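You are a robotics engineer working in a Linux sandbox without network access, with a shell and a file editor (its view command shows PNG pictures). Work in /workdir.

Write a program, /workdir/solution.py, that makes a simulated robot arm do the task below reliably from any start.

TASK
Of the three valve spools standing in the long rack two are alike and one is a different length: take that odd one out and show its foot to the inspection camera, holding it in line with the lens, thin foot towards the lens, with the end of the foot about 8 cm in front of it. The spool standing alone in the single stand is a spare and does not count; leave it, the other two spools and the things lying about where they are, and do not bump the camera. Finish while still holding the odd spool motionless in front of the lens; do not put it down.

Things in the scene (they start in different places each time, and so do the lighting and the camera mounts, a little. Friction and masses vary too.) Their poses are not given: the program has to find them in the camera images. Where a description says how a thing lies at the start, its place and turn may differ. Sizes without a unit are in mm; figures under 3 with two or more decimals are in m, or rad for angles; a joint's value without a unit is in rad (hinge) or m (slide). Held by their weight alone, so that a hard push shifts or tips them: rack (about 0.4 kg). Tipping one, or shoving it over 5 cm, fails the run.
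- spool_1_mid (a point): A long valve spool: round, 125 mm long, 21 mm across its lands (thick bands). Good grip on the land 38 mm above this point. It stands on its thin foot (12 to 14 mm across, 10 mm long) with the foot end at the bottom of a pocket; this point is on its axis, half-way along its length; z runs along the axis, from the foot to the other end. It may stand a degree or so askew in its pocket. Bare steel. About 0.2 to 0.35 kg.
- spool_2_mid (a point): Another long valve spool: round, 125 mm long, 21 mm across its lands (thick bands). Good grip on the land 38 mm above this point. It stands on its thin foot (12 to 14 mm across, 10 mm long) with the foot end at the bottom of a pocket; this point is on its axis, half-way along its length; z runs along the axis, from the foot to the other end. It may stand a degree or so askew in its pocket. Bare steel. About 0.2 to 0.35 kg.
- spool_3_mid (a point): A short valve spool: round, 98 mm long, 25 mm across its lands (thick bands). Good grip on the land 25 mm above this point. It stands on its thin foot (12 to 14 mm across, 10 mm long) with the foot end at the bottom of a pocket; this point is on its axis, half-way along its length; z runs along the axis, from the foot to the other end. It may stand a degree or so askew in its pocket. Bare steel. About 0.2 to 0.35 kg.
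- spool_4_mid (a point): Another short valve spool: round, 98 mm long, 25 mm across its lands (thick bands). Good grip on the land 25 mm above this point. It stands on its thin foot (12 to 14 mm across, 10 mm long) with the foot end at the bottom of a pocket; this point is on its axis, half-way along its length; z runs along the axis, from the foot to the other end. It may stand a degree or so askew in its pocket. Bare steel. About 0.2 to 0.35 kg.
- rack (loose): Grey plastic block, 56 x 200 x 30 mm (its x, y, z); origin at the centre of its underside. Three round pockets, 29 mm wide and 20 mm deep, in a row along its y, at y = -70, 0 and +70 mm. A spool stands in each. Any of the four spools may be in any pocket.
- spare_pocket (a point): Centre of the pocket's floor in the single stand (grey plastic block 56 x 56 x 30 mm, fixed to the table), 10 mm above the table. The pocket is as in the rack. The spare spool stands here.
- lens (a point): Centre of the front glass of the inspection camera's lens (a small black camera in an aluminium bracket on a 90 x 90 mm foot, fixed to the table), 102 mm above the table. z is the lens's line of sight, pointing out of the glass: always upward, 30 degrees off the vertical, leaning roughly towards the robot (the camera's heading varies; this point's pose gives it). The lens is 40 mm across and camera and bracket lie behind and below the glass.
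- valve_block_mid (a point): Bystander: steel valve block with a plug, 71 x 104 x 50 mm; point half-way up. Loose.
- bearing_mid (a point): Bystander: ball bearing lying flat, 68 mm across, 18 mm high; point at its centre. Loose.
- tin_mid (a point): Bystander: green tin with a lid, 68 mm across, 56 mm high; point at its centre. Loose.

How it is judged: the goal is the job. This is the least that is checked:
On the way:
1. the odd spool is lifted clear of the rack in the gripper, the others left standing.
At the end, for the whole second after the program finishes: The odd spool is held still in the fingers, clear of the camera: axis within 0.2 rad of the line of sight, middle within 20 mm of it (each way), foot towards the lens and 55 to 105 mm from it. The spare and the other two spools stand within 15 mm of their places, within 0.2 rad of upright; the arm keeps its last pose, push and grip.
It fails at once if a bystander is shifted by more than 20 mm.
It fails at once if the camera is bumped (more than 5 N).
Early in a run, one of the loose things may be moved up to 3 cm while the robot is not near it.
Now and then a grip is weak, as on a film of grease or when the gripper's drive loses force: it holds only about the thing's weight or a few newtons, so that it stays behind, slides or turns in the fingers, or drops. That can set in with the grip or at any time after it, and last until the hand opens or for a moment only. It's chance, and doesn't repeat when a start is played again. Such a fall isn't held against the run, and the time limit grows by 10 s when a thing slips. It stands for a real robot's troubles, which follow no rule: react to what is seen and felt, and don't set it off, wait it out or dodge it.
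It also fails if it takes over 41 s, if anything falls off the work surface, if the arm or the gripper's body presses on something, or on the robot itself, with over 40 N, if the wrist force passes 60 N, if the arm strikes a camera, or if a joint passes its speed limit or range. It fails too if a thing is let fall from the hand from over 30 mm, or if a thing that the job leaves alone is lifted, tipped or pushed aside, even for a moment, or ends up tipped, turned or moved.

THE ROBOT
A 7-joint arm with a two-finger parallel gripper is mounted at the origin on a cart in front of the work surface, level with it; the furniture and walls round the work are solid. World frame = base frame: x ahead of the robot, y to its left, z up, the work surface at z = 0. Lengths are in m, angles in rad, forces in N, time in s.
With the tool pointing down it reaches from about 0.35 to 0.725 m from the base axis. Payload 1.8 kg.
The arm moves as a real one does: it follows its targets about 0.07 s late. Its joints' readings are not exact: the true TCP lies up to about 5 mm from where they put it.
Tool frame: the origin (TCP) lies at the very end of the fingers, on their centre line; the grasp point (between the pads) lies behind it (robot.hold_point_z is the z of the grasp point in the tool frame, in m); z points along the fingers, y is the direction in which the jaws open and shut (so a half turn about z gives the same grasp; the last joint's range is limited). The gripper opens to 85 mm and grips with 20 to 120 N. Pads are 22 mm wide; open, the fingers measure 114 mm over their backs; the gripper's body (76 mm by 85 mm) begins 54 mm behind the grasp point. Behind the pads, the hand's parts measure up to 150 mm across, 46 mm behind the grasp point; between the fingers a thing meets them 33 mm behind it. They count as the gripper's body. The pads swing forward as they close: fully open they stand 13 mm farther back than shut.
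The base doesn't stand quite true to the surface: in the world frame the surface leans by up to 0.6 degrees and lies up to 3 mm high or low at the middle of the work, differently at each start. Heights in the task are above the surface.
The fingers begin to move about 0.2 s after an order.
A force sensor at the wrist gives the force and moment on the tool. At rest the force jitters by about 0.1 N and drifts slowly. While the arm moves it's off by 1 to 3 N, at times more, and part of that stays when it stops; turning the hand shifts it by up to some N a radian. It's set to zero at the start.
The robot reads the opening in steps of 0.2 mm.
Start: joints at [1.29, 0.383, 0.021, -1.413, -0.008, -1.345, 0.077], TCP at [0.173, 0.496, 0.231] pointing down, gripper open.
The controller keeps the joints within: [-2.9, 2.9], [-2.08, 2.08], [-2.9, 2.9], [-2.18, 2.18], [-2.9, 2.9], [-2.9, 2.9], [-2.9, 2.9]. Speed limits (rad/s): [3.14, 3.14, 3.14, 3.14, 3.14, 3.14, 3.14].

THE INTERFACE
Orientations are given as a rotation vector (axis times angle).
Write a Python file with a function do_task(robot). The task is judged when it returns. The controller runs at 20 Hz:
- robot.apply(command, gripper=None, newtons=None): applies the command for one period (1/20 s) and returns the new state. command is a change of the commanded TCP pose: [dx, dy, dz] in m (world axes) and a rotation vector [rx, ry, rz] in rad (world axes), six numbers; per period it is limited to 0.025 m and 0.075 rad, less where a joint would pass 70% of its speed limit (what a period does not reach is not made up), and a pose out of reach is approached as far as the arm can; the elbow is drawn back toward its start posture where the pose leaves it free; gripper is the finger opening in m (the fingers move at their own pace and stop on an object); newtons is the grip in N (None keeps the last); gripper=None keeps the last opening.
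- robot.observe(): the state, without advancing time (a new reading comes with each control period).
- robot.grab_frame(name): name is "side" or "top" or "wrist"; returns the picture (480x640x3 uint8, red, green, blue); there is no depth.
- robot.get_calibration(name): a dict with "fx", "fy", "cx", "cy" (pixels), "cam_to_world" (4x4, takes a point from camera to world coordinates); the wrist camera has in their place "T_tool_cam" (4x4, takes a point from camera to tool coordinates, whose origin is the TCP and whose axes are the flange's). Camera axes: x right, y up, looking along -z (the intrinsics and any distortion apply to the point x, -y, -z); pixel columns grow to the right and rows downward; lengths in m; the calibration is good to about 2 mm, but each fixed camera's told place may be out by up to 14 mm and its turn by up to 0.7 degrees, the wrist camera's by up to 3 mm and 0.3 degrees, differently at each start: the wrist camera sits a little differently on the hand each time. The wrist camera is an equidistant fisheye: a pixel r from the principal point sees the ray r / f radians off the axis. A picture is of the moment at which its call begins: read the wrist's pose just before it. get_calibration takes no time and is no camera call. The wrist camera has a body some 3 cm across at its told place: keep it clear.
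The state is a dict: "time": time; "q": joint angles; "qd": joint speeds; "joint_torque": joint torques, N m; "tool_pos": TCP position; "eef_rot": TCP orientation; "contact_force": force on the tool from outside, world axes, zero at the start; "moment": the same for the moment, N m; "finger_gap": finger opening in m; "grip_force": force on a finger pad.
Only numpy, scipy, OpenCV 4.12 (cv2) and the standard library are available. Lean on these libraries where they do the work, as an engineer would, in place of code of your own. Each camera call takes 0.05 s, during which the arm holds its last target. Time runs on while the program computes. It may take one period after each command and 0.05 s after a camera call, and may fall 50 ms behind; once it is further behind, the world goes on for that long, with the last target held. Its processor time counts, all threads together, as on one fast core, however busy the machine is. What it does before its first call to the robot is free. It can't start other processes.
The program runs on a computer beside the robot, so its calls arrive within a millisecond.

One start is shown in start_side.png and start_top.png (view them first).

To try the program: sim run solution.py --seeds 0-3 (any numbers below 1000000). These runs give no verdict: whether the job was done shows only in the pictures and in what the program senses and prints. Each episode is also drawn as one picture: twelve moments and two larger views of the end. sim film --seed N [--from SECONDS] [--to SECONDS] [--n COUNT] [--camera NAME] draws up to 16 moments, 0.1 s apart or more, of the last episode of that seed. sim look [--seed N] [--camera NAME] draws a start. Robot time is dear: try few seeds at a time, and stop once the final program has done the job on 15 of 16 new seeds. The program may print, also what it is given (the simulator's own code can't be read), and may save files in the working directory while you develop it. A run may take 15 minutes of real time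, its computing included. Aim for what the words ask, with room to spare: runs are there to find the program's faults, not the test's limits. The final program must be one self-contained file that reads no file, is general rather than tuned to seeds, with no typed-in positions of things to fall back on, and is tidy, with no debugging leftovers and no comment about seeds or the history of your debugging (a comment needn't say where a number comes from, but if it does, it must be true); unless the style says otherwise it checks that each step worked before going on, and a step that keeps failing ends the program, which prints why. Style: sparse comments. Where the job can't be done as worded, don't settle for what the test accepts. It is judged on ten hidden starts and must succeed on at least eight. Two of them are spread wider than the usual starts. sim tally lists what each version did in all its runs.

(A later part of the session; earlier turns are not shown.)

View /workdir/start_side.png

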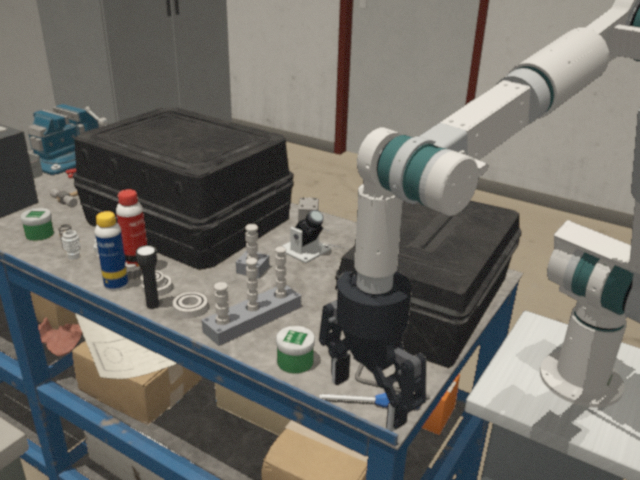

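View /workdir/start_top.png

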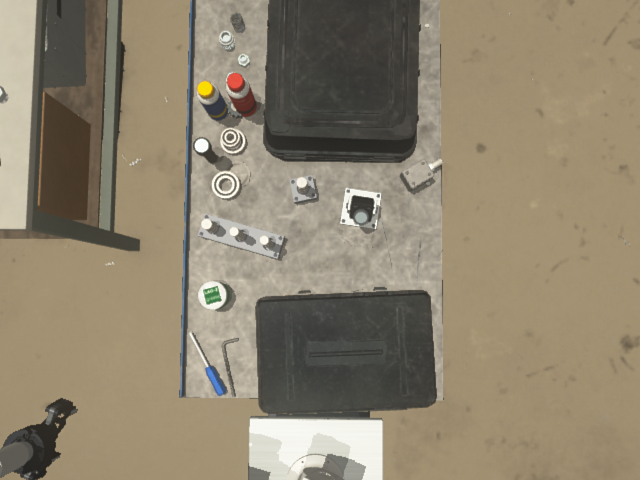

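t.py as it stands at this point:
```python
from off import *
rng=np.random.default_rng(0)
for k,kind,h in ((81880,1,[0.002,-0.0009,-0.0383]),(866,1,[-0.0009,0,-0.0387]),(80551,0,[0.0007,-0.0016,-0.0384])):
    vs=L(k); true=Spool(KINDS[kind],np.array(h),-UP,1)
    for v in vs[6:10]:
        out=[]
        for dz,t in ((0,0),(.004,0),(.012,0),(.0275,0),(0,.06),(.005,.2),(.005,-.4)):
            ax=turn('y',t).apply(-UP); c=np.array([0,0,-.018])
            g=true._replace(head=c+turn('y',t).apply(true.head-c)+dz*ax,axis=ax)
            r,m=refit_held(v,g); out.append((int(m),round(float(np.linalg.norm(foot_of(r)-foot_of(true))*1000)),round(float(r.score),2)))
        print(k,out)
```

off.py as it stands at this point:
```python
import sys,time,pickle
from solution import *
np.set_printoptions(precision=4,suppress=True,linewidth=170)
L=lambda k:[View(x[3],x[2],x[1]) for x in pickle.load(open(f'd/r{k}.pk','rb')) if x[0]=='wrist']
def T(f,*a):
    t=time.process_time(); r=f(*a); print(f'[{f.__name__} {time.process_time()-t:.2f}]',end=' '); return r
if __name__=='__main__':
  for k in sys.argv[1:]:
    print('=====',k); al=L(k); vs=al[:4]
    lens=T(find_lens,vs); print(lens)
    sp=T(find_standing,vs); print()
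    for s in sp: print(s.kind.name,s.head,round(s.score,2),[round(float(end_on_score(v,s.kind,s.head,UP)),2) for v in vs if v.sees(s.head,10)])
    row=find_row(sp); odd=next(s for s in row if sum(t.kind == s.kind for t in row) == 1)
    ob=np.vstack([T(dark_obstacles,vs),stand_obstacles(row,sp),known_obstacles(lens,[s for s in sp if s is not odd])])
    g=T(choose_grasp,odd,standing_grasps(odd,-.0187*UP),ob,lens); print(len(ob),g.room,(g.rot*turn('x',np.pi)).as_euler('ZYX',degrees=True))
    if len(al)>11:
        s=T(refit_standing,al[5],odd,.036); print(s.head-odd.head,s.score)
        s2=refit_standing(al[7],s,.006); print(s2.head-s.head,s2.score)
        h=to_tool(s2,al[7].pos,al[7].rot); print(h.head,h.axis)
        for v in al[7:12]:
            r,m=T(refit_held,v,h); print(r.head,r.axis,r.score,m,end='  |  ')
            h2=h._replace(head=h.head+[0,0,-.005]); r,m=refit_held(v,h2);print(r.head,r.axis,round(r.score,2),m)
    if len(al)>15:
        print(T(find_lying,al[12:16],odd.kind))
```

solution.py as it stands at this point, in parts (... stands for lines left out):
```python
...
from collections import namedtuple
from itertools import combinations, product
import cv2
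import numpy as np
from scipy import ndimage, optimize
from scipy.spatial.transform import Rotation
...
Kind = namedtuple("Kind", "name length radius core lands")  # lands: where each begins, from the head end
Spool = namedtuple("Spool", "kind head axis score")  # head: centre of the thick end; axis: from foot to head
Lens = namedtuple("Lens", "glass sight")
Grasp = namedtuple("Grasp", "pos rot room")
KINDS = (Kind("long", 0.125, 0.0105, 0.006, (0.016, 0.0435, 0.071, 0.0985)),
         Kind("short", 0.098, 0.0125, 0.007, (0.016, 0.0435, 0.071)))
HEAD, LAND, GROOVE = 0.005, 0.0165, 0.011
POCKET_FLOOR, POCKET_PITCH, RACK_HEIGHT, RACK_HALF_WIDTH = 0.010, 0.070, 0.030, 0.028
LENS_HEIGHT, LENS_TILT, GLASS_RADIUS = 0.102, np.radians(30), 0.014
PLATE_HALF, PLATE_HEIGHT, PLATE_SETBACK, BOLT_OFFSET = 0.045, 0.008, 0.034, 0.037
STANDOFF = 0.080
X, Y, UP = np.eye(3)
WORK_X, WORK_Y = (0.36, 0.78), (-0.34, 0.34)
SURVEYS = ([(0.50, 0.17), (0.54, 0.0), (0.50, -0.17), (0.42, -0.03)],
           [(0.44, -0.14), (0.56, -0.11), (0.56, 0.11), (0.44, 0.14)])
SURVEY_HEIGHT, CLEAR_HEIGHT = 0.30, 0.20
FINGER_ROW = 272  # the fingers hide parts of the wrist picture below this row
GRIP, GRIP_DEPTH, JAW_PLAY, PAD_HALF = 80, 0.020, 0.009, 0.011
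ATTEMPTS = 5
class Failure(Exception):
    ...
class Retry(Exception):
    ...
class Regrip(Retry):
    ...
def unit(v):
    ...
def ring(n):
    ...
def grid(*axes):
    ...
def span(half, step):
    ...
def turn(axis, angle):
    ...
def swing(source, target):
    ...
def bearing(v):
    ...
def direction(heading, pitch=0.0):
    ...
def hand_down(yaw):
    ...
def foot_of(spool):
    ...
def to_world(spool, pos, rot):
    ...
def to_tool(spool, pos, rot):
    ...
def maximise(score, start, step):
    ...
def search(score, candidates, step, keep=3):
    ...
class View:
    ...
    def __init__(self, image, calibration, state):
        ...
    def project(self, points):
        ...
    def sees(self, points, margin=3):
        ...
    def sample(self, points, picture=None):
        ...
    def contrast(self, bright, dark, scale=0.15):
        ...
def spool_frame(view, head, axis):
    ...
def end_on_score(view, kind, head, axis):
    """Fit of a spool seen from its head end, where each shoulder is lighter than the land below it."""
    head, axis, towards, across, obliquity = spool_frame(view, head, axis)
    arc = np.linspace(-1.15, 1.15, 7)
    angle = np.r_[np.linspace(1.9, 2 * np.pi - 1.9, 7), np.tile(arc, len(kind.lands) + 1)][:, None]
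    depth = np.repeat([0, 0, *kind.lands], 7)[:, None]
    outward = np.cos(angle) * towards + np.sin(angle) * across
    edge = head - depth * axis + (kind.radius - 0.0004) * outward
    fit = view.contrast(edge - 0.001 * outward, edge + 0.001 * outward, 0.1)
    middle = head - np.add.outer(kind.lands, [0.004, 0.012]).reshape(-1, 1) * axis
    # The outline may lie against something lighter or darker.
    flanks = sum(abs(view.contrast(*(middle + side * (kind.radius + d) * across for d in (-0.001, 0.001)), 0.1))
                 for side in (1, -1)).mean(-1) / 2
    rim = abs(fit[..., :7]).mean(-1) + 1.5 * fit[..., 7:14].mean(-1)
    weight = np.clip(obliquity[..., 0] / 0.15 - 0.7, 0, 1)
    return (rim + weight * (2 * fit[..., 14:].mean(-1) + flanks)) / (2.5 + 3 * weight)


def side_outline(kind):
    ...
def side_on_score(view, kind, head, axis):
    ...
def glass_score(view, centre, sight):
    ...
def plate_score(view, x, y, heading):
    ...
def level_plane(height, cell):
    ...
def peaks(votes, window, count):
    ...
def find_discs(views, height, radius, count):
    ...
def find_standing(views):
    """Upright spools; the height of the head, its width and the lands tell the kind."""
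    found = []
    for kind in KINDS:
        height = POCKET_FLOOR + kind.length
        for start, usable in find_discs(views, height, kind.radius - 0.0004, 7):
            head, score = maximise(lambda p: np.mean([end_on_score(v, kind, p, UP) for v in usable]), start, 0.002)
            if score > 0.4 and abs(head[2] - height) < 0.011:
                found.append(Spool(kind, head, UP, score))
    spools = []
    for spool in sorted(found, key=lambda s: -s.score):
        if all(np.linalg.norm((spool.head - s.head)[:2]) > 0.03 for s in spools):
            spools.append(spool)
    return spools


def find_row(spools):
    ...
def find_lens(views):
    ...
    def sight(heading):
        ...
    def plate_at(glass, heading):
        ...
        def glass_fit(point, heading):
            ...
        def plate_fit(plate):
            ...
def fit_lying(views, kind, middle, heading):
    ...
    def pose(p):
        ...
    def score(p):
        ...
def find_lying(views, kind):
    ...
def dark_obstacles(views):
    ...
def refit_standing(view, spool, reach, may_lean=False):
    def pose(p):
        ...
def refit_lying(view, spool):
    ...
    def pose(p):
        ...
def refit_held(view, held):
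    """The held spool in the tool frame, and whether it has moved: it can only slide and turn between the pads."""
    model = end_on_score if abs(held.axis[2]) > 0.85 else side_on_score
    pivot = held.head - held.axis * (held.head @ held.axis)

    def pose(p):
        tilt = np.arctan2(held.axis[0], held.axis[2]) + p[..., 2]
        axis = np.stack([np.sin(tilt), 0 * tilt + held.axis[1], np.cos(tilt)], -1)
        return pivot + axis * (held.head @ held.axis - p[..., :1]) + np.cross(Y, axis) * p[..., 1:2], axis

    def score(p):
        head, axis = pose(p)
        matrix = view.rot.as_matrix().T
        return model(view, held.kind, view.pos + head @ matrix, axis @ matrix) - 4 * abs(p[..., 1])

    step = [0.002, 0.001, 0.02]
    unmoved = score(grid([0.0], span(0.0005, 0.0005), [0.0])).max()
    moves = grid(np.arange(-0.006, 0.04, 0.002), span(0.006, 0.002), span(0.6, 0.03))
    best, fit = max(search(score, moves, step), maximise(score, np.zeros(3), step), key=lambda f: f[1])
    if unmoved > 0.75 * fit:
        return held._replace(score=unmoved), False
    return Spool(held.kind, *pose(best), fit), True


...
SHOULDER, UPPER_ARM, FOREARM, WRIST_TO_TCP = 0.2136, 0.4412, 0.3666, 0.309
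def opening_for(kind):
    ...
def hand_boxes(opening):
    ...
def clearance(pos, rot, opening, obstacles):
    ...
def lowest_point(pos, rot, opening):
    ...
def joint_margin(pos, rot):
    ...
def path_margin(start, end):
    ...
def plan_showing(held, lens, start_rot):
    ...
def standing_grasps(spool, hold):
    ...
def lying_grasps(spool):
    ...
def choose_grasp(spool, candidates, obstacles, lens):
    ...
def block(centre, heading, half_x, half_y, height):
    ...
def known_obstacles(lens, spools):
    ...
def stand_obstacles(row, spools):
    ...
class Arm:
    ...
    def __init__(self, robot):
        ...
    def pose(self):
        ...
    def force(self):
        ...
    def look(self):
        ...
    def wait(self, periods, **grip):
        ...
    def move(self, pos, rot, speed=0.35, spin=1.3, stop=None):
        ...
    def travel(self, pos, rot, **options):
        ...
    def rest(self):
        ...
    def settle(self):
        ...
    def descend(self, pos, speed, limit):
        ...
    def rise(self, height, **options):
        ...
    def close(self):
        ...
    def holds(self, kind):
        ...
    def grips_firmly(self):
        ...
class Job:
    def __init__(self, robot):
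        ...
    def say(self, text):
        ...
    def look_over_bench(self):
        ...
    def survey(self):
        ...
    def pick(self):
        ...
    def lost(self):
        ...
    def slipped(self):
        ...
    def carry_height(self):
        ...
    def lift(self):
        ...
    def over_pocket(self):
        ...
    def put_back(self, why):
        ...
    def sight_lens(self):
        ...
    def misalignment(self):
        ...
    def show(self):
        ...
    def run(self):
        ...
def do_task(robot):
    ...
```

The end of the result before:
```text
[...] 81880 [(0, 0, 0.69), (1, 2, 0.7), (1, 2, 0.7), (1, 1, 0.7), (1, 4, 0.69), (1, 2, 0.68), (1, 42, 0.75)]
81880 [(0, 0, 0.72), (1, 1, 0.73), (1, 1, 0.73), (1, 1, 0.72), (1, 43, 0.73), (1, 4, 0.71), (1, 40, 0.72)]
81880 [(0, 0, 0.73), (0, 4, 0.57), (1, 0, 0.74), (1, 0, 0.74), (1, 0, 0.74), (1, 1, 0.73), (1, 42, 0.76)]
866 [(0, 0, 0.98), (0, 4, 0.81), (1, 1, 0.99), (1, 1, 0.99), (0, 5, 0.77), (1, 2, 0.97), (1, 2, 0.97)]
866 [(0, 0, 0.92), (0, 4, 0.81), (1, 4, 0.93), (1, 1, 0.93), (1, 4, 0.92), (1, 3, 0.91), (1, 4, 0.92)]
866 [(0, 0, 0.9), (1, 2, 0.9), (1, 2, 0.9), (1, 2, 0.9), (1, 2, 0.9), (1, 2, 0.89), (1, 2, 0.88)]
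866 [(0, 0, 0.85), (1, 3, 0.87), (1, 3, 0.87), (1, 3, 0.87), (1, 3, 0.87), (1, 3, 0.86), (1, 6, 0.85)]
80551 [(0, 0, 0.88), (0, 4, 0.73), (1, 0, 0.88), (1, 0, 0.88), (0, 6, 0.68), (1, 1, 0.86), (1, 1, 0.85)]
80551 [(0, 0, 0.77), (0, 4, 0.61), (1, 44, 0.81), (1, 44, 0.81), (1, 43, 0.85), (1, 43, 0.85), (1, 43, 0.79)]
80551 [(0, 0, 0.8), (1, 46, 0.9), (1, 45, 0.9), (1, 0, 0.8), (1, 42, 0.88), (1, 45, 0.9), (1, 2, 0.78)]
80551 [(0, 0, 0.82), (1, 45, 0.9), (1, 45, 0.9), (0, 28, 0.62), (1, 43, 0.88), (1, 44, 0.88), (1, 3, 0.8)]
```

```bash
cd /workdir; python3 - <<'E'
s=open('solution.py').read()
def rep(a,b):
    global s
    assert s.count(a)==1,a
    s=s.replace(a,b)
rep('''    weight = np.clip(obliquity[..., 0] / 0.15 - 0.7, 0, 1)
    return (rim + weight * (2 * fit[..., 14:].mean(-1) + flanks)) / (2.5 + 3 * weight)
''','''    # Seen straight down its axis the shaft is hidden, and counts as a middling fit.
    shown = np.clip(obliquity[..., 0] / 0.15 - 0.7, 0, 1)
    return (rim + shown * (2 * fit[..., 14:].mean(-1) + flanks) + (1 - shown) * 0.9) / 5.5
''')
rep('''    if unmoved > 0.75 * fit:
        return held._replace(score=unmoved), False
    return Spool(held.kind, *pose(best), fit), True
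''','''    fitted = Spool(held.kind, *pose(best), fit)
    far = np.linalg.norm(foot_of(fitted) - foot_of(held)) > 0.008
    if unmoved > (0.9 if far else 0.75) * fit:
        return held._replace(score=unmoved), False
    return fitted, True
''')
open('solution.py','w').write(s)
E
OPENBLAS_NUM_THREADS=1 python3 t.py;OPENBLAS_NUM_THREADS=1 python3 off.py 81880 80551 866 2>&1 | grep -v refit; cat solution.py hook.txt > dev.py; sim run dev.py --seeds 10-17
```

```text
81880 [(0, 0, 0.76), (0, 4, 0.62), (1, 0, 0.77), (1, 1, 0.77), (0, 5, 0.71), (1, 1, 0.75), (1, 2, 0.75)]
81880 [(0, 0, 0.69), (1, 1, 0.7), (1, 1, 0.7), (1, 1, 0.7), (1, 4, 0.69), (1, 2, 0.68), (1, 3, 0.68)]
81880 [(0, 0, 0.72), (1, 1, 0.73), (1, 1, 0.73), (1, 1, 0.72), (1, 2, 0.72), (1, 4, 0.71), (1, 2, 0.7)]
81880 [(0, 0, 0.73), (0, 4, 0.57), (1, 0, 0.74), (1, 0, 0.74), (1, 0, 0.74), (1, 1, 0.73), (1, 1, 0.72)]
866 [(0, 0, 0.98), (0, 4, 0.81), (1, 1, 0.99), (1, 1, 0.99), (0, 5, 0.77), (1, 2, 0.97), (1, 3, 0.97)]
866 [(0, 0, 0.92), (0, 4, 0.81), (1, 4, 0.93), (1, 1, 0.93), (1, 4, 0.92), (1, 3, 0.91), (1, 4, 0.92)]
866 [(0, 0, 0.9), (1, 2, 0.9), (1, 2, 0.9), (1, 2, 0.9), (1, 2, 0.9), (1, 2, 0.89), (1, 3, 0.88)]
866 [(0, 0, 0.85), (1, 3, 0.87), (1, 3, 0.87), (1, 3, 0.87), (1, 3, 0.87), (1, 3, 0.86), (1, 3, 0.86)]
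80551 [(0, 0, 0.88), (0, 4, 0.73), (1, 0, 0.88), (1, 0, 0.88), (0, 6, 0.68), (1, 1, 0.87), (1, 1, 0.85)]
80551 [(0, 0, 0.77), (0, 4, 0.61), (1, 1, 0.78), (1, 1, 0.78), (1, 2, 0.78), (1, 3, 0.77), (1, 1, 0.75)]
80551 [(0, 0, 0.8), (0, 4, 0.62), (1, 0, 0.8), (1, 0, 0.8), (1, 0, 0.8), (1, 3, 0.78), (1, 2, 0.78)]
80551 [(0, 0, 0.82), (0, 4, 0.67), (1, 1, 0.83), (1, 1, 0.83), (1, 1, 0.82), (1, 2, 0.81), (1, 1, 0.8)]
===== 81880
[find_lens 0.41] Lens(glass=array([0.4841, 0.2022, 0.1021]), sight=array([-0.49  ,  0.0994,  0.866 ]))
[find_standing 0.57] 
short [0.7058 0.0087 0.1085] 0.6 [0.57]
long [ 0.5323 -0.1085  0.1339] 0.58 [0.63, 0.6, 0.52, 0.57]
long [ 0.5209 -0.1783  0.1329] 0.57 [0.6, 0.5, 0.61]
short [0.4838 0.203  0.1051] 0.53 [0.74, 0.43, 0.41]
short [ 0.5435 -0.0405  0.1065] 0.48 [0.7, 0.29, 0.58, 0.35]
[dark_obstacles 0.06] [choose_grasp 0.05] 8753 0.019988844994567195 [65.7351 -0.     -0.    ]
===== 80551
[find_lens 0.53] Lens(glass=array([0.5221, 0.155 , 0.1045]), sight=array([-0.4841,  0.1253,  0.866 ]))
[find_standing 0.53] 
long [0.672  0.0346 0.1368] 0.7 [0.72, 0.65, 0.73]
short [ 0.5343 -0.0756  0.11  ] 0.68 [0.65, 0.72, 0.73, 0.62]
short [ 0.5174 -0.1432  0.1098] 0.64 [0.6, 0.73, 0.61, 0.63]
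long [ 0.5514 -0.0085  0.1363] 0.62 [0.71, 0.4, 0.79, 0.6]
short [0.5229 0.1546 0.1058] 0.54 [0.72, 0.54, 0.38, 0.51]
[dark_obstacles 0.05] [choose_grasp 0.05] 8500 0.020824173822415422 [-0.8787  0.     -0.    ]
===== 866
[find_lens 0.42] Lens(glass=array([ 0.535 , -0.2028,  0.107 ]), sight=array([-0.4977,  0.0483,  0.866 ]))
[find_standing 0.55] 
short [0.6807 0.0005 0.1112] 0.8 [0.87, 0.69, 0.85]
short [0.5055 0.109  0.1129] 0.79 [0.85, 0.88, 0.74, 0.71]
long [0.4829 0.175  0.1399] 0.78 [0.76, 0.79, 0.78]
long [0.5285 0.043  0.1398] 0.77 [0.87, 0.8, 0.88, 0.53]
short [ 0.5354 -0.2026  0.1101] 0.57 [0.45, 0.75, 0.51]
[dark_obstacles 0.05] [choose_grasp 0.06] 8509 0.018078387915728925 [-57.8334   0.      -0.    ]
seed 10: ran (18.97 s, 1.72 s of it while the program computed)
  peaks (forces smoothed over 0.04 s; joint_speed as a share of its limit): {'wrist_N': 4.1, 'joint_speed': 0.39}
  printed:
      6.4 s  the odd spool is a long one, standing at [ 0.538 -0.11   0.136]; 22 mm of room for the hand
       close [0.0011 0.0002 0.    ] [0. 0. 1.] 0.6463758078488436
       held [ 0.0005 -0.0028 -0.0388] [ 0.      0.0031 -1.    ] 0.8661946816877886 False 77.97275078177336
       held [ 0.0005 -0.0028 -0.0388] [ 0.      0.0031 -1.    ] 0.7777103077281605 False 77.95826051646145
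       held [ 0.0005 -0.0028 -0.0388] [ 0.      0.0031 -1.    ] 0.8208619748895819 False 78.06301103366422
       lens [0.0061 0.0002] 0.7992694973945618
       held [ 0.0005 -0.0028 -0.0388] [ 0.      0.0031 -1.    ] 0.7732164493907582 False 78.05499410736957
       lens [-0.0001  0.    ] 0.7877879738807678
       held [ 0.0005 -0.0028 -0.0388] [ 0.      0.0031 -1.    ] 0.7818149504228071 False 78.0424781482725
     17.7 s  showing the foot 81 mm from the lens, 1.1 mm and 0.001 rad off its line of sight
    saved 95877
seed 11: ran (18.34 s, 1.79 s of it while the program computed)
  peaks (forces smoothed over 0.04 s; joint_speed as a share of its limit): {'wrist_N': 3.43, 'joint_speed': 0.51}
  printed:
      6.6 s  the odd spool is a long one, standing at [0.516 0.063 0.131]; 23 mm of room for the hand
       close [0.0006 0.0011 0.    ] [0. 0. 1.] 0.9241519407792524
       held [ 0.0012  0.0001 -0.038 ] [ 0.001  0.003 -1.   ] 0.9723119302229448 False 78.05550422519445
       held [ 0.0012  0.0001 -0.038 ] [ 0.001  0.003 -1.   ] 0.9631118340925737 False 78.0712149606552
       held [ 0.0012  0.0001 -0.038 ] [ 0.001  0.003 -1.   ] 0.8196795203469016 False 78.15338960092049
       lens [ 0.0026 -0.0006] 0.7209076881408691
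       held [ 0.0012  0.0001 -0.038 ] [ 0.001  0.003 -1.   ] 0.7906238382512872 False 78.14116374298465
     17.0 s  showing the foot 80 mm from the lens, 2.6 mm and 0.001 rad off its line of sight
    saved 620
seed 12: ran (19.05 s, 1.5 s of it while the program computed)
  peaks (forces smoothed over 0.04 s; joint_speed as a share of its limit): {'wrist_N': 4.13, 'joint_speed': 0.44}
  printed:
      6.3 s  the odd spool is a short one, standing at [ 0.591 -0.091  0.112]; 20 mm of room for the hand
       close [-0.0008 -0.0011  0.    ] [0. 0. 1.] 0.7498057105324485
       held [ 0.0013 -0.0011 -0.0384] [-0.0004  0.0002 -1.    ] 0.9585102972550825 False 78.30192454566713
       held [ 0.0013 -0.0011 -0.0384] [-0.0004  0.0002 -1.    ] 0.8742009943181818 False 78.36029414786026
       held [ 0.0013 -0.0011 -0.0384] [-0.0004  0.0002 -1.    ] 0.874468283219771 False 78.33746353222523
       lens [-0.0014 -0.0013] 0.8223361968994141
       held [ 0.0013 -0.0011 -0.0384] [-0.0004  0.0002 -1.    ] 0.9105846665122292 False 78.33841270941775
     17.8 s  showing the foot 80 mm from the lens, 1.4 mm and 0.001 rad off its line of sight
    saved 73829
seed 13: ran (18.86 s, 1.61 s of it while the program computed)
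  peaks (forces smoothed over 0.04 s; joint_speed as a share of its limit): {'wrist_N': 4.15, 'joint_speed': 0.52}
  printed:
      6.4 s  the odd spool is a short one, standing at [ 0.612 -0.17   0.111]; 21 mm of room for the hand
       close [0.0007 0.0011 0.    ] [0. 0. 1.] 0.7765638178045099
       held [ 0.0003  0.0006 -0.0392] [ 0.0003  0.0002 -1.    ] 0.7918145439841531 False 78.36710520161432
       held [ 0.0003  0.0006 -0.0392] [ 0.0003  0.0002 -1.    ] 0.7077477845278654 False 78.38311867963057
       held [ 0.0003  0.0006 -0.0392] [ 0.0003  0.0002 -1.    ] 0.7089036662361838 False 78.39802766968205
       lens [-0.0003  0.0021] 0.6960492134094238
       held [ 0.0003  0.0006 -0.0392] [ 0.0003  0.0002 -1.    ] 0.7239812070673163 False 78.38728454597003
     17.6 s  showing the foot 80 mm from the lens, 3.0 mm and 0.002 rad off its line of sight
    saved 61333
seed 14: ran (18.47 s, 1.72 s of it while the program computed)
  peaks (forces smoothed over 0.04 s; joint_speed as a share of its limit): {'wrist_N': 4.28, 'joint_speed': 0.53}
  printed:
      6.5 s  the odd spool is a short one, standing at [0.531 0.108 0.109]; 19 mm of room for the hand
       close [0.0017 0.0015 0.    ] [0. 0. 1.] 0.5629604079506614
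       held [-0.0005 -0.0002 -0.0385] [ 0.001   0.0021 -1.    ] 0.8879630782387473 False 78.4358920899831
       held [-0.0005 -0.0002 -0.0385] [ 0.001   0.0021 -1.    ] 0.8416077440435236 False 78.44578495059977
       held [-0.0005 -0.0002 -0.0385] [ 0.001   0.0021 -1.    ] 0.9166835004633124 False 78.52784596903803
       lens [0.0027 0.001 ] 0.6551215052604675
       held [-0.0005 -0.0002 -0.0385] [ 0.001   0.0021 -1.    ] 0.9112632057883523 False 78.53790838322311
     17.2 s  showing the foot 79 mm from the lens, 3.8 mm and 0.004 rad off its line of sight
    saved 48191
seed 15: ran (19.56 s, 1.91 s of it while the program computed)
  peaks (forces smoothed over 0.04 s; joint_speed as a share of its limit): {'wrist_N': 3.56, 'joint_speed': 0.56}
  printed:
      6.6 s  the odd spool is a long one, standing at [0.597 0.109 0.134]; 23 mm of room for the hand
       close [-0.0001 -0.0003  0.    ] [0. 0. 1.] 0.7002168785442006
       held [ 0.0003 -0.0038 -0.038 ] [ 0.0011  0.0029 -1.    ] 0.9089961051940918 False 77.95645574602531
       held [ 0.0003 -0.0038 -0.038 ] [ 0.0011  0.0029 -1.    ] 0.9098708263744008 False 77.97155689884676
       held [ 0.0003 -0.0038 -0.038 ] [ 0.0011  0.0029 -1.    ] 0.8196051337502219 False 77.9537015403912
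       lens [-0.0043 -0.0032] 0.6286657452583313
       held [ 0.0003 -0.0038 -0.038 ] [ 0.0011  0.0029 -1.    ] 0.8320009925148704 False 77.97246765549062
       lens [ 0.0002 -0.0006] 0.7348248958587646
       held [ 0.0003 -0.0038 -0.038 ] [ 0.0011  0.0029 -1.    ] 0.8343283913352273 False 77.97173893719446
     18.3 s  showing the foot 80 mm from the lens, 0.4 mm and 0.001 rad off its line of sight
    saved 36672
seed 16: ran (20.25 s, 1.95 s of it while the program computed)
  peaks (forces smoothed over 0.04 s; joint_speed as a share of its limit): {'wrist_N': 3.96, 'joint_speed': 0.34}
  printed:
      6.6 s  the odd spool is a short one, standing at [ 0.526 -0.112  0.114]; 20 mm of room for the hand
       close [0.0039 0.0009 0.    ] [0. 0. 1.] 0.8616807460784912
       held [-0.0007 -0.0013 -0.0391] [ 0.0001  0.0048 -1.    ] 0.8881135420365767 False 78.29184604226612
       held [-0.0007 -0.0013 -0.0391] [ 0.0001  0.0048 -1.    ] 0.8720176003196023 False 78.329218266299
       held [-0.0007 -0.0013 -0.0391] [ 0.0001  0.0048 -1.    ] 0.8670327446677468 False 78.41606893809512
       lens [0.004 0.002] 0.7560262680053711
       held [-0.0007 -0.0013 -0.0391] [ 0.0001  0.0048 -1.    ] 0.8536211794072931 False 78.42561583500355
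       lens [-0.0001  0.0001] 0.7607439160346985
       held [-0.0007 -0.0013 -0.0391] [ 0.0001  0.0048 -1.    ] 0.8611340956254439 False 78.42695049243048
     18.9 s  showing the foot 81 mm from the lens, 1.1 mm and 0.001 rad off its line of sight
    saved 13493
seed 17: ran (19.2 s, 1.7 s of it while the program computed)
  peaks (forces smoothed over 0.04 s; joint_speed as a share of its limit): {'wrist_N': 3.31, 'joint_speed': 0.54}
  printed:
      6.5 s  the odd spool is a short one, standing at [ 0.604 -0.183  0.111]; 20 mm of room for the hand
       close [ 0.0013 -0.0012  0.    ] [0. 0. 1.] 0.8347689021717418
       held [ 0.0002 -0.0013 -0.0393] [-0.0003  0.0031 -1.    ] 0.9463800801363859 False 78.27916551585076
       held [ 0.0002 -0.0013 -0.0393] [-0.0003  0.0031 -1.    ] 0.911681435324929 False 78.30998448334867
       held [ 0.0002 -0.0013 -0.0393] [-0.0003  0.0031 -1.    ] 0.8277017853476785 False 78.3958800372784
       lens [ 0.0001 -0.0013] 0.8153624534606934
       held [ 0.0002 -0.0013 -0.0393] [-0.0003  0.0031 -1.    ] 0.8192899010398171 False 78.39587154972833
     17.9 s  showing the foot 80 mm from the lens, 1.4 mm and 0.002 rad off its line of sight
    saved 15362
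seed 10 drawn, picture: /workdir/pics/film_24_10.png
seed 11 drawn, picture: /workdir/pics/film_24_11.png
seed 12 drawn, picture: /workdir/pics/film_24_12.png
seed 13 drawn, picture: /workdir/pics/film_24_13.png
seed 14 drawn, picture: /workdir/pics/film_24_14.png
seed 15 drawn, picture: /workdir/pics/film_24_15.png
seed 16 drawn, picture: /workdir/pics/film_24_16.png
seed 17 drawn, picture: /workdir/pics/film_24_17.png
8 run
```

```bash
cd /workdir; sed -i 's/if score > 0.4 and abs(head\[2\]/if score > 0.36 and abs(head[2]/' solution.py
cat > inj.txt <<'E'

_ap = _Rec.apply
def _apply(s, c, gripper=None, newtons=None):
    st = s.r.observe(); d = s.__dict__
    if 'p0' not in d and st['grip_force'] > 60: s.p0 = st['tool_pos'].copy(); s.n = None; s.fake = False
    if 'p0' in d:
        dz = st['tool_pos'][2] - s.p0[2]; dxy = np.linalg.norm((st['tool_pos'] - s.p0)[:2])
        if s.n is None and eval(WHEN): s.n = 0; print('INJECT', st['time'])
        if s.n is not None:
            if MODE == 'drop' and s.n < 8: gripper = 0.03 if s.n < 7 else 0.0
            if MODE == 'slide' and s.n < 2: gripper = st['finger_gap'] + 0.004 if s.n < 1 else 0.0
            if MODE == 'fake': s.fake = (s.fake or s.n == 0) and st['finger_gap'] < 0.03
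            s.n += 1
    return _ap(s, c, gripper, newtons)
_Rec.apply = _apply
def _obs(s):
    st = dict(s.r.observe())
    if s.__dict__.get('fake'): st['grip_force'] = 10
    return st
_Rec.observe = _obs
E
mk(){ (cat solution.py hook.txt; echo "MODE='$2'; WHEN='$3'"; cat inj.txt) > $1.py; }
mk i1 drop "dxy>0.07"; mk i2 fake "dz>0.10"; mk i3 slide "dxy>0.05"
sim run i1.py --seeds 10-13;  sim run i2.py --seeds 14; sim run i3.py --seeds 15-16
```

```text
seed 10: ran (41.55 s, 3.25 s of it while the program computed)
  peaks (forces smoothed over 0.04 s; joint_speed as a share of its limit): {'wrist_N': 4.1, 'joint_speed': 0.61}
  printed:
      6.4 s  the odd spool is a long one, standing at [ 0.538 -0.11   0.136]; 22 mm of room for the hand
       close [0.0011 0.0002 0.    ] [0. 0. 1.] 0.6571278788826682
       held [ 0.0006 -0.0028 -0.0388] [ 0.0001  0.003  -1.    ] 0.8712645010514692 False 77.9686056979699
       held [ 0.0006 -0.0028 -0.0388] [ 0.0001  0.003  -1.    ] 0.7935319380326704 False 77.9674868217262
    INJECT 14.1
     14.6 s  the spool slipped out of the fingers
     20.6 s  the odd spool is a long one, lying at [0.551 0.199 0.017]; 18 mm of room for the hand
       close [ 0.0061 -0.0039  0.    ] [0.518  0.8554 0.    ] 0.9506160616874695
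       held [-0.0325  0.0005 -0.0023] [-0.782  -0.0019 -0.6233] 0.818079505443573 False 78.30569431185722
       held [-0.0325  0.0005 -0.0023] [-0.782  -0.0019 -0.6233] 0.8758619766235352 False 78.31642545992509
       held [-0.0336  0.0005 -0.0063] [-0.7806 -0.0019 -0.625 ] 0.5738915908226183 True 78.46499793464318
     37.2 s  the foot has slipped 4 mm
       lens [0.0053 0.0027] 0.8117055892944336
       held [-0.0336  0.0005 -0.0063] [-0.7806 -0.0019 -0.625 ] 0.6208525638580322 False 78.45663107393193
       lens [0. 0.] 0.8138543963432312
       held [-0.0336  0.0005 -0.0063] [-0.7806 -0.0019 -0.625 ] 0.6208503246307373 False 78.45857871237968
       held [-0.0336  0.0005 -0.0063] [-0.7806 -0.0019 -0.625 ] 0.6217494010925293 False 78.46118483008468
       held [-0.0336  0.0005 -0.0063] [-0.7806 -0.0019 -0.625 ] 0.618053138256073 False 78.46178103223792
     40.2 s  showing the foot 80 mm from the lens, 0.4 mm and 0.001 rad off its line of sight
    saved 95877
seed 11: ran (21.72 s, 2.77 s of it while the program computed)
  peaks (forces smoothed over 0.04 s; joint_speed as a share of its limit): {'wrist_N': 4.15, 'joint_speed': 0.43}
  printed:
      6.6 s  the odd spool is a long one, standing at [0.516 0.063 0.131]; 23 mm of room for the hand
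       close [0.0007 0.0011 0.    ] [0. 0. 1.] 0.9262136546048251
       held [ 0.0011  0.0001 -0.038 ] [ 0.001   0.0029 -1.    ] 0.9674466740001332 False 78.0567769909976
       held [ 0.0011  0.0001 -0.038 ] [ 0.001   0.0029 -1.    ] 0.9746248071843927 False 78.07163992052665
    INJECT 14.175
     14.6 s  the spool slipped out of the fingers
     20.4 s  stopped: no grasp of the odd spool has room for the hand
    saved 620
seed 12: ran (22.78 s, 2.53 s of it while the program computed)
  peaks (forces smoothed over 0.04 s; joint_speed as a share of its limit): {'wrist_N': 5.71, 'joint_speed': 0.44}
  printed:
      6.4 s  the odd spool is a short one, standing at [ 0.591 -0.091  0.112]; 20 mm of room for the hand
       close [-0.0008 -0.001   0.    ] [0. 0. 1.] 0.7420538555492054
       held [ 0.0013 -0.0011 -0.0384] [-0.0004  0.0003 -1.    ] 0.9546235975785688 False 78.2996913412353
       held [ 0.0013 -0.0011 -0.0384] [-0.0004  0.0003 -1.    ] 0.8719902038574219 False 78.3573830028763
    INJECT 14.5083
     15.0 s  the spool slipped out of the fingers
     21.5 s  stopped: no grasp of the odd spool has room for the hand
    saved 73829
seed 13: stopped at 41.00 s: out of time (41.0 s, 3.07 s of it while the program computed)
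  peaks (forces smoothed over 0.04 s; joint_speed as a share of its limit): {'wrist_N': 5.33, 'joint_speed': 0.52}
  printed:
      6.5 s  the odd spool is a short one, standing at [ 0.612 -0.17   0.111]; 21 mm of room for the hand
       close [0.0007 0.001  0.    ] [0. 0. 1.] 0.7736464413729581
       held [ 0.0002  0.0006 -0.0392] [ 0.0003  0.0001 -1.    ] 0.7924210808493874 False 78.37128073770145
       held [ 0.0002  0.0006 -0.0392] [ 0.0003  0.0001 -1.    ] 0.703973575071855 False 78.3864408100635
    INJECT 14.9667
     15.4 s  the spool slipped out of the fingers
     22.2 s  the odd spool is a short one, lying at [ 0.54  -0.064  0.021]; 1 mm of room for the hand
       close [-0.0009  0.0005  0.    ] [ 0.5486 -0.8361  0.    ] 0.9183032512664795
       held [-0.0217  0.0007 -0.012 ] [-0.9418  0.0028 -0.336 ] 0.7470471485575103 True 78.17562873431143
     30.6 s  the foot has slipped 8 mm
     31.1 s  the spool did not come up properly with the hand
       close [-0.0012 -0.0014  0.    ] [ 0.5236 -0.8519  0.    ] 0.9072818756103516
       held [-0.0222  0.0004 -0.0121] [-0.9655  0.0012 -0.2602] 0.6375652294158936 False 78.13240635499824
       held [ 0.0043  0.0003 -0.0016] [-0.9165  0.0012 -0.4   ] 0.5596765581787274 True 78.14189291093498
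     38.1 s  the foot has slipped 32 mm
seed 10 drawn, picture: /workdir/pics/film_28_10.png
seed 11 drawn, picture: /workdir/pics/film_28_11.png
seed 12 drawn, picture: /workdir/pics/film_28_12.png
seed 13 drawn, picture: /workdir/pics/film_28_13.png
4 run
seed 14: ran (33.26 s, 2.31 s of it while the program computed)
  peaks (forces smoothed over 0.04 s; joint_speed as a share of its limit): {'wrist_N': 4.23, 'joint_speed': 0.53}
  printed:
      6.5 s  the odd spool is a short one, standing at [0.531 0.108 0.109]; 19 mm of room for the hand
       close [0.0017 0.0015 0.    ] [0. 0. 1.] 0.5502266883850098
       held [-0.0005 -0.0002 -0.0385] [ 0.001   0.0021 -1.    ] 0.8878303874622692 False 78.42929949656536
    INJECT 13.175
       held [-0.0005 -0.0002 -0.0385] [ 0.001   0.0021 -1.    ] 0.7973710406910289 False 10
       held [-0.0005 -0.0002 -0.0385] [ 0.001   0.0021 -1.    ] 0.8360638618469238 False 10
     16.7 s  the grip is weak
       close [0.0014 0.002  0.    ] [0.014  0.0203 0.9997] 0.4687675346027721
       held [-0.0012 -0.0004 -0.0265] [-0.0171  0.0006 -0.9999] 0.8354052786255756 True 41.891803548205644
     21.7 s  the foot has slipped 11 mm
     22.3 s  the spool did not come up properly with the hand
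       close [-0.0011 -0.0002  0.    ] [-0.0113 -0.0017  0.9999] 0.5392038388685747
       held [-0.0005 -0.0001 -0.038 ] [ 0.0019  0.0006 -1.    ] 0.8900752067565918 False 78.4110394975869
       held [-0.0005 -0.0001 -0.038 ] [ 0.0019  0.0006 -1.    ] 0.8352035609158602 False 78.43544644187205
       held [-0.0005 -0.0001 -0.038 ] [ 0.0019  0.0006 -1.    ] 0.9153193994001909 False 78.51490922563244
       lens [0.0027 0.001 ] 0.6711471676826477
       held [-0.0005 -0.0001 -0.038 ] [ 0.0019  0.0006 -1.    ] 0.901295315135609 False 78.51436548982747
     32.0 s  showing the foot 79 mm from the lens, 3.7 mm and 0.004 rad off its line of sight
    saved 48191
seed 14 drawn, picture: /workdir/pics/film_29_14.png
1 run
seed 15: ran (20.02 s, 2.17 s of it while the program computed)
  peaks (forces smoothed over 0.04 s; joint_speed as a share of its limit): {'wrist_N': 3.62, 'joint_speed': 0.56}
  printed:
      6.7 s  the odd spool is a long one, standing at [0.597 0.109 0.134]; 23 mm of room for the hand
       close [-0.0001 -0.0004  0.    ] [0. 0. 1.] 0.7020801414142955
       held [ 0.0002 -0.0038 -0.038 ] [ 0.0011  0.0029 -1.    ] 0.9078630384965376 False 77.94648907205556
       held [ 0.0002 -0.0038 -0.038 ] [ 0.0011  0.0029 -1.    ] 0.9116734008789062 False 77.95785147041897
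    INJECT 14.2417
       held [ 0.0013 -0.0038 -0.0323] [ 0.0153  0.0029 -0.9999] 0.7911843324421143 True 78.22974895709194
     15.8 s  the foot has slipped 6 mm
       lens [-0.0052 -0.0006] 0.5775944590568542
       held [ 0.0013 -0.0038 -0.0323] [ 0.0153  0.0029 -0.9999] 0.7937171242453835 False 78.2374033879023
       lens [0.0012 0.0001] 0.5604409575462341
       held [ 0.0013 -0.0038 -0.0323] [ 0.0153  0.0029 -0.9999] 0.7978219985961914 False 78.23736075195484
       held [ 0.0013 -0.0038 -0.0323] [ 0.0153  0.0029 -0.9999] 0.7946544560519132 False 78.2373542280402
       held [ 0.0013 -0.0038 -0.0323] [ 0.0153  0.0029 -0.9999] 0.7959472916342996 False 78.23719210457057
     18.7 s  showing the foot 80 mm from the lens, 1.0 mm and 0.001 rad off its line of sight
    saved 36672
seed 16: ran (20.65 s, 2.15 s of it while the program computed)
  peaks (forces smoothed over 0.04 s; joint_speed as a share of its limit): {'wrist_N': 3.99, 'joint_speed': 0.34}
  printed:
      6.7 s  the odd spool is a short one, standing at [ 0.526 -0.112  0.114]; 20 mm of room for the hand
       close [0.0036 0.0007 0.    ] [0. 0. 1.] 0.8644945838234641
       held [-0.0006 -0.0013 -0.0391] [ 0.0003  0.0043 -1.    ] 0.8882596709511497 False 78.29446232761256
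       held [-0.0006 -0.0013 -0.0391] [ 0.0003  0.0043 -1.    ] 0.8699281865900214 False 78.33165991993155
    INJECT 15.1167
       held [-0.0024 -0.0014 -0.0236] [-0.005   0.0043 -1.    ] 0.8036746131903597 True 78.38898509857245
     16.6 s  the foot has slipped 16 mm
       lens [0.0039 0.0019] 0.7207450866699219
       held [-0.0024 -0.0014 -0.0236] [-0.005   0.0043 -1.    ] 0.786488576368852 False 78.3923928940203
       lens [ 0.0001 -0.    ] 0.7289368510246277
       held [-0.0024 -0.0014 -0.0236] [-0.005   0.0043 -1.    ] 0.8017496195706454 False 78.39429916755762
       held [-0.0024 -0.0014 -0.0236] [-0.005   0.0043 -1.    ] 0.8022326122630726 False 78.3945090312045
       held [-0.0024 -0.0014 -0.0236] [-0.005   0.0043 -1.    ] 0.8019265261563387 False 78.39453583059367
     19.4 s  showing the foot 81 mm from the lens, 0.9 mm and 0.001 rad off its line of sight
    saved 13493
seed 15 drawn, picture: /workdir/pics/film_31_15.png
seed 16 drawn, picture: /workdir/pics/film_31_16.png
2 run
```

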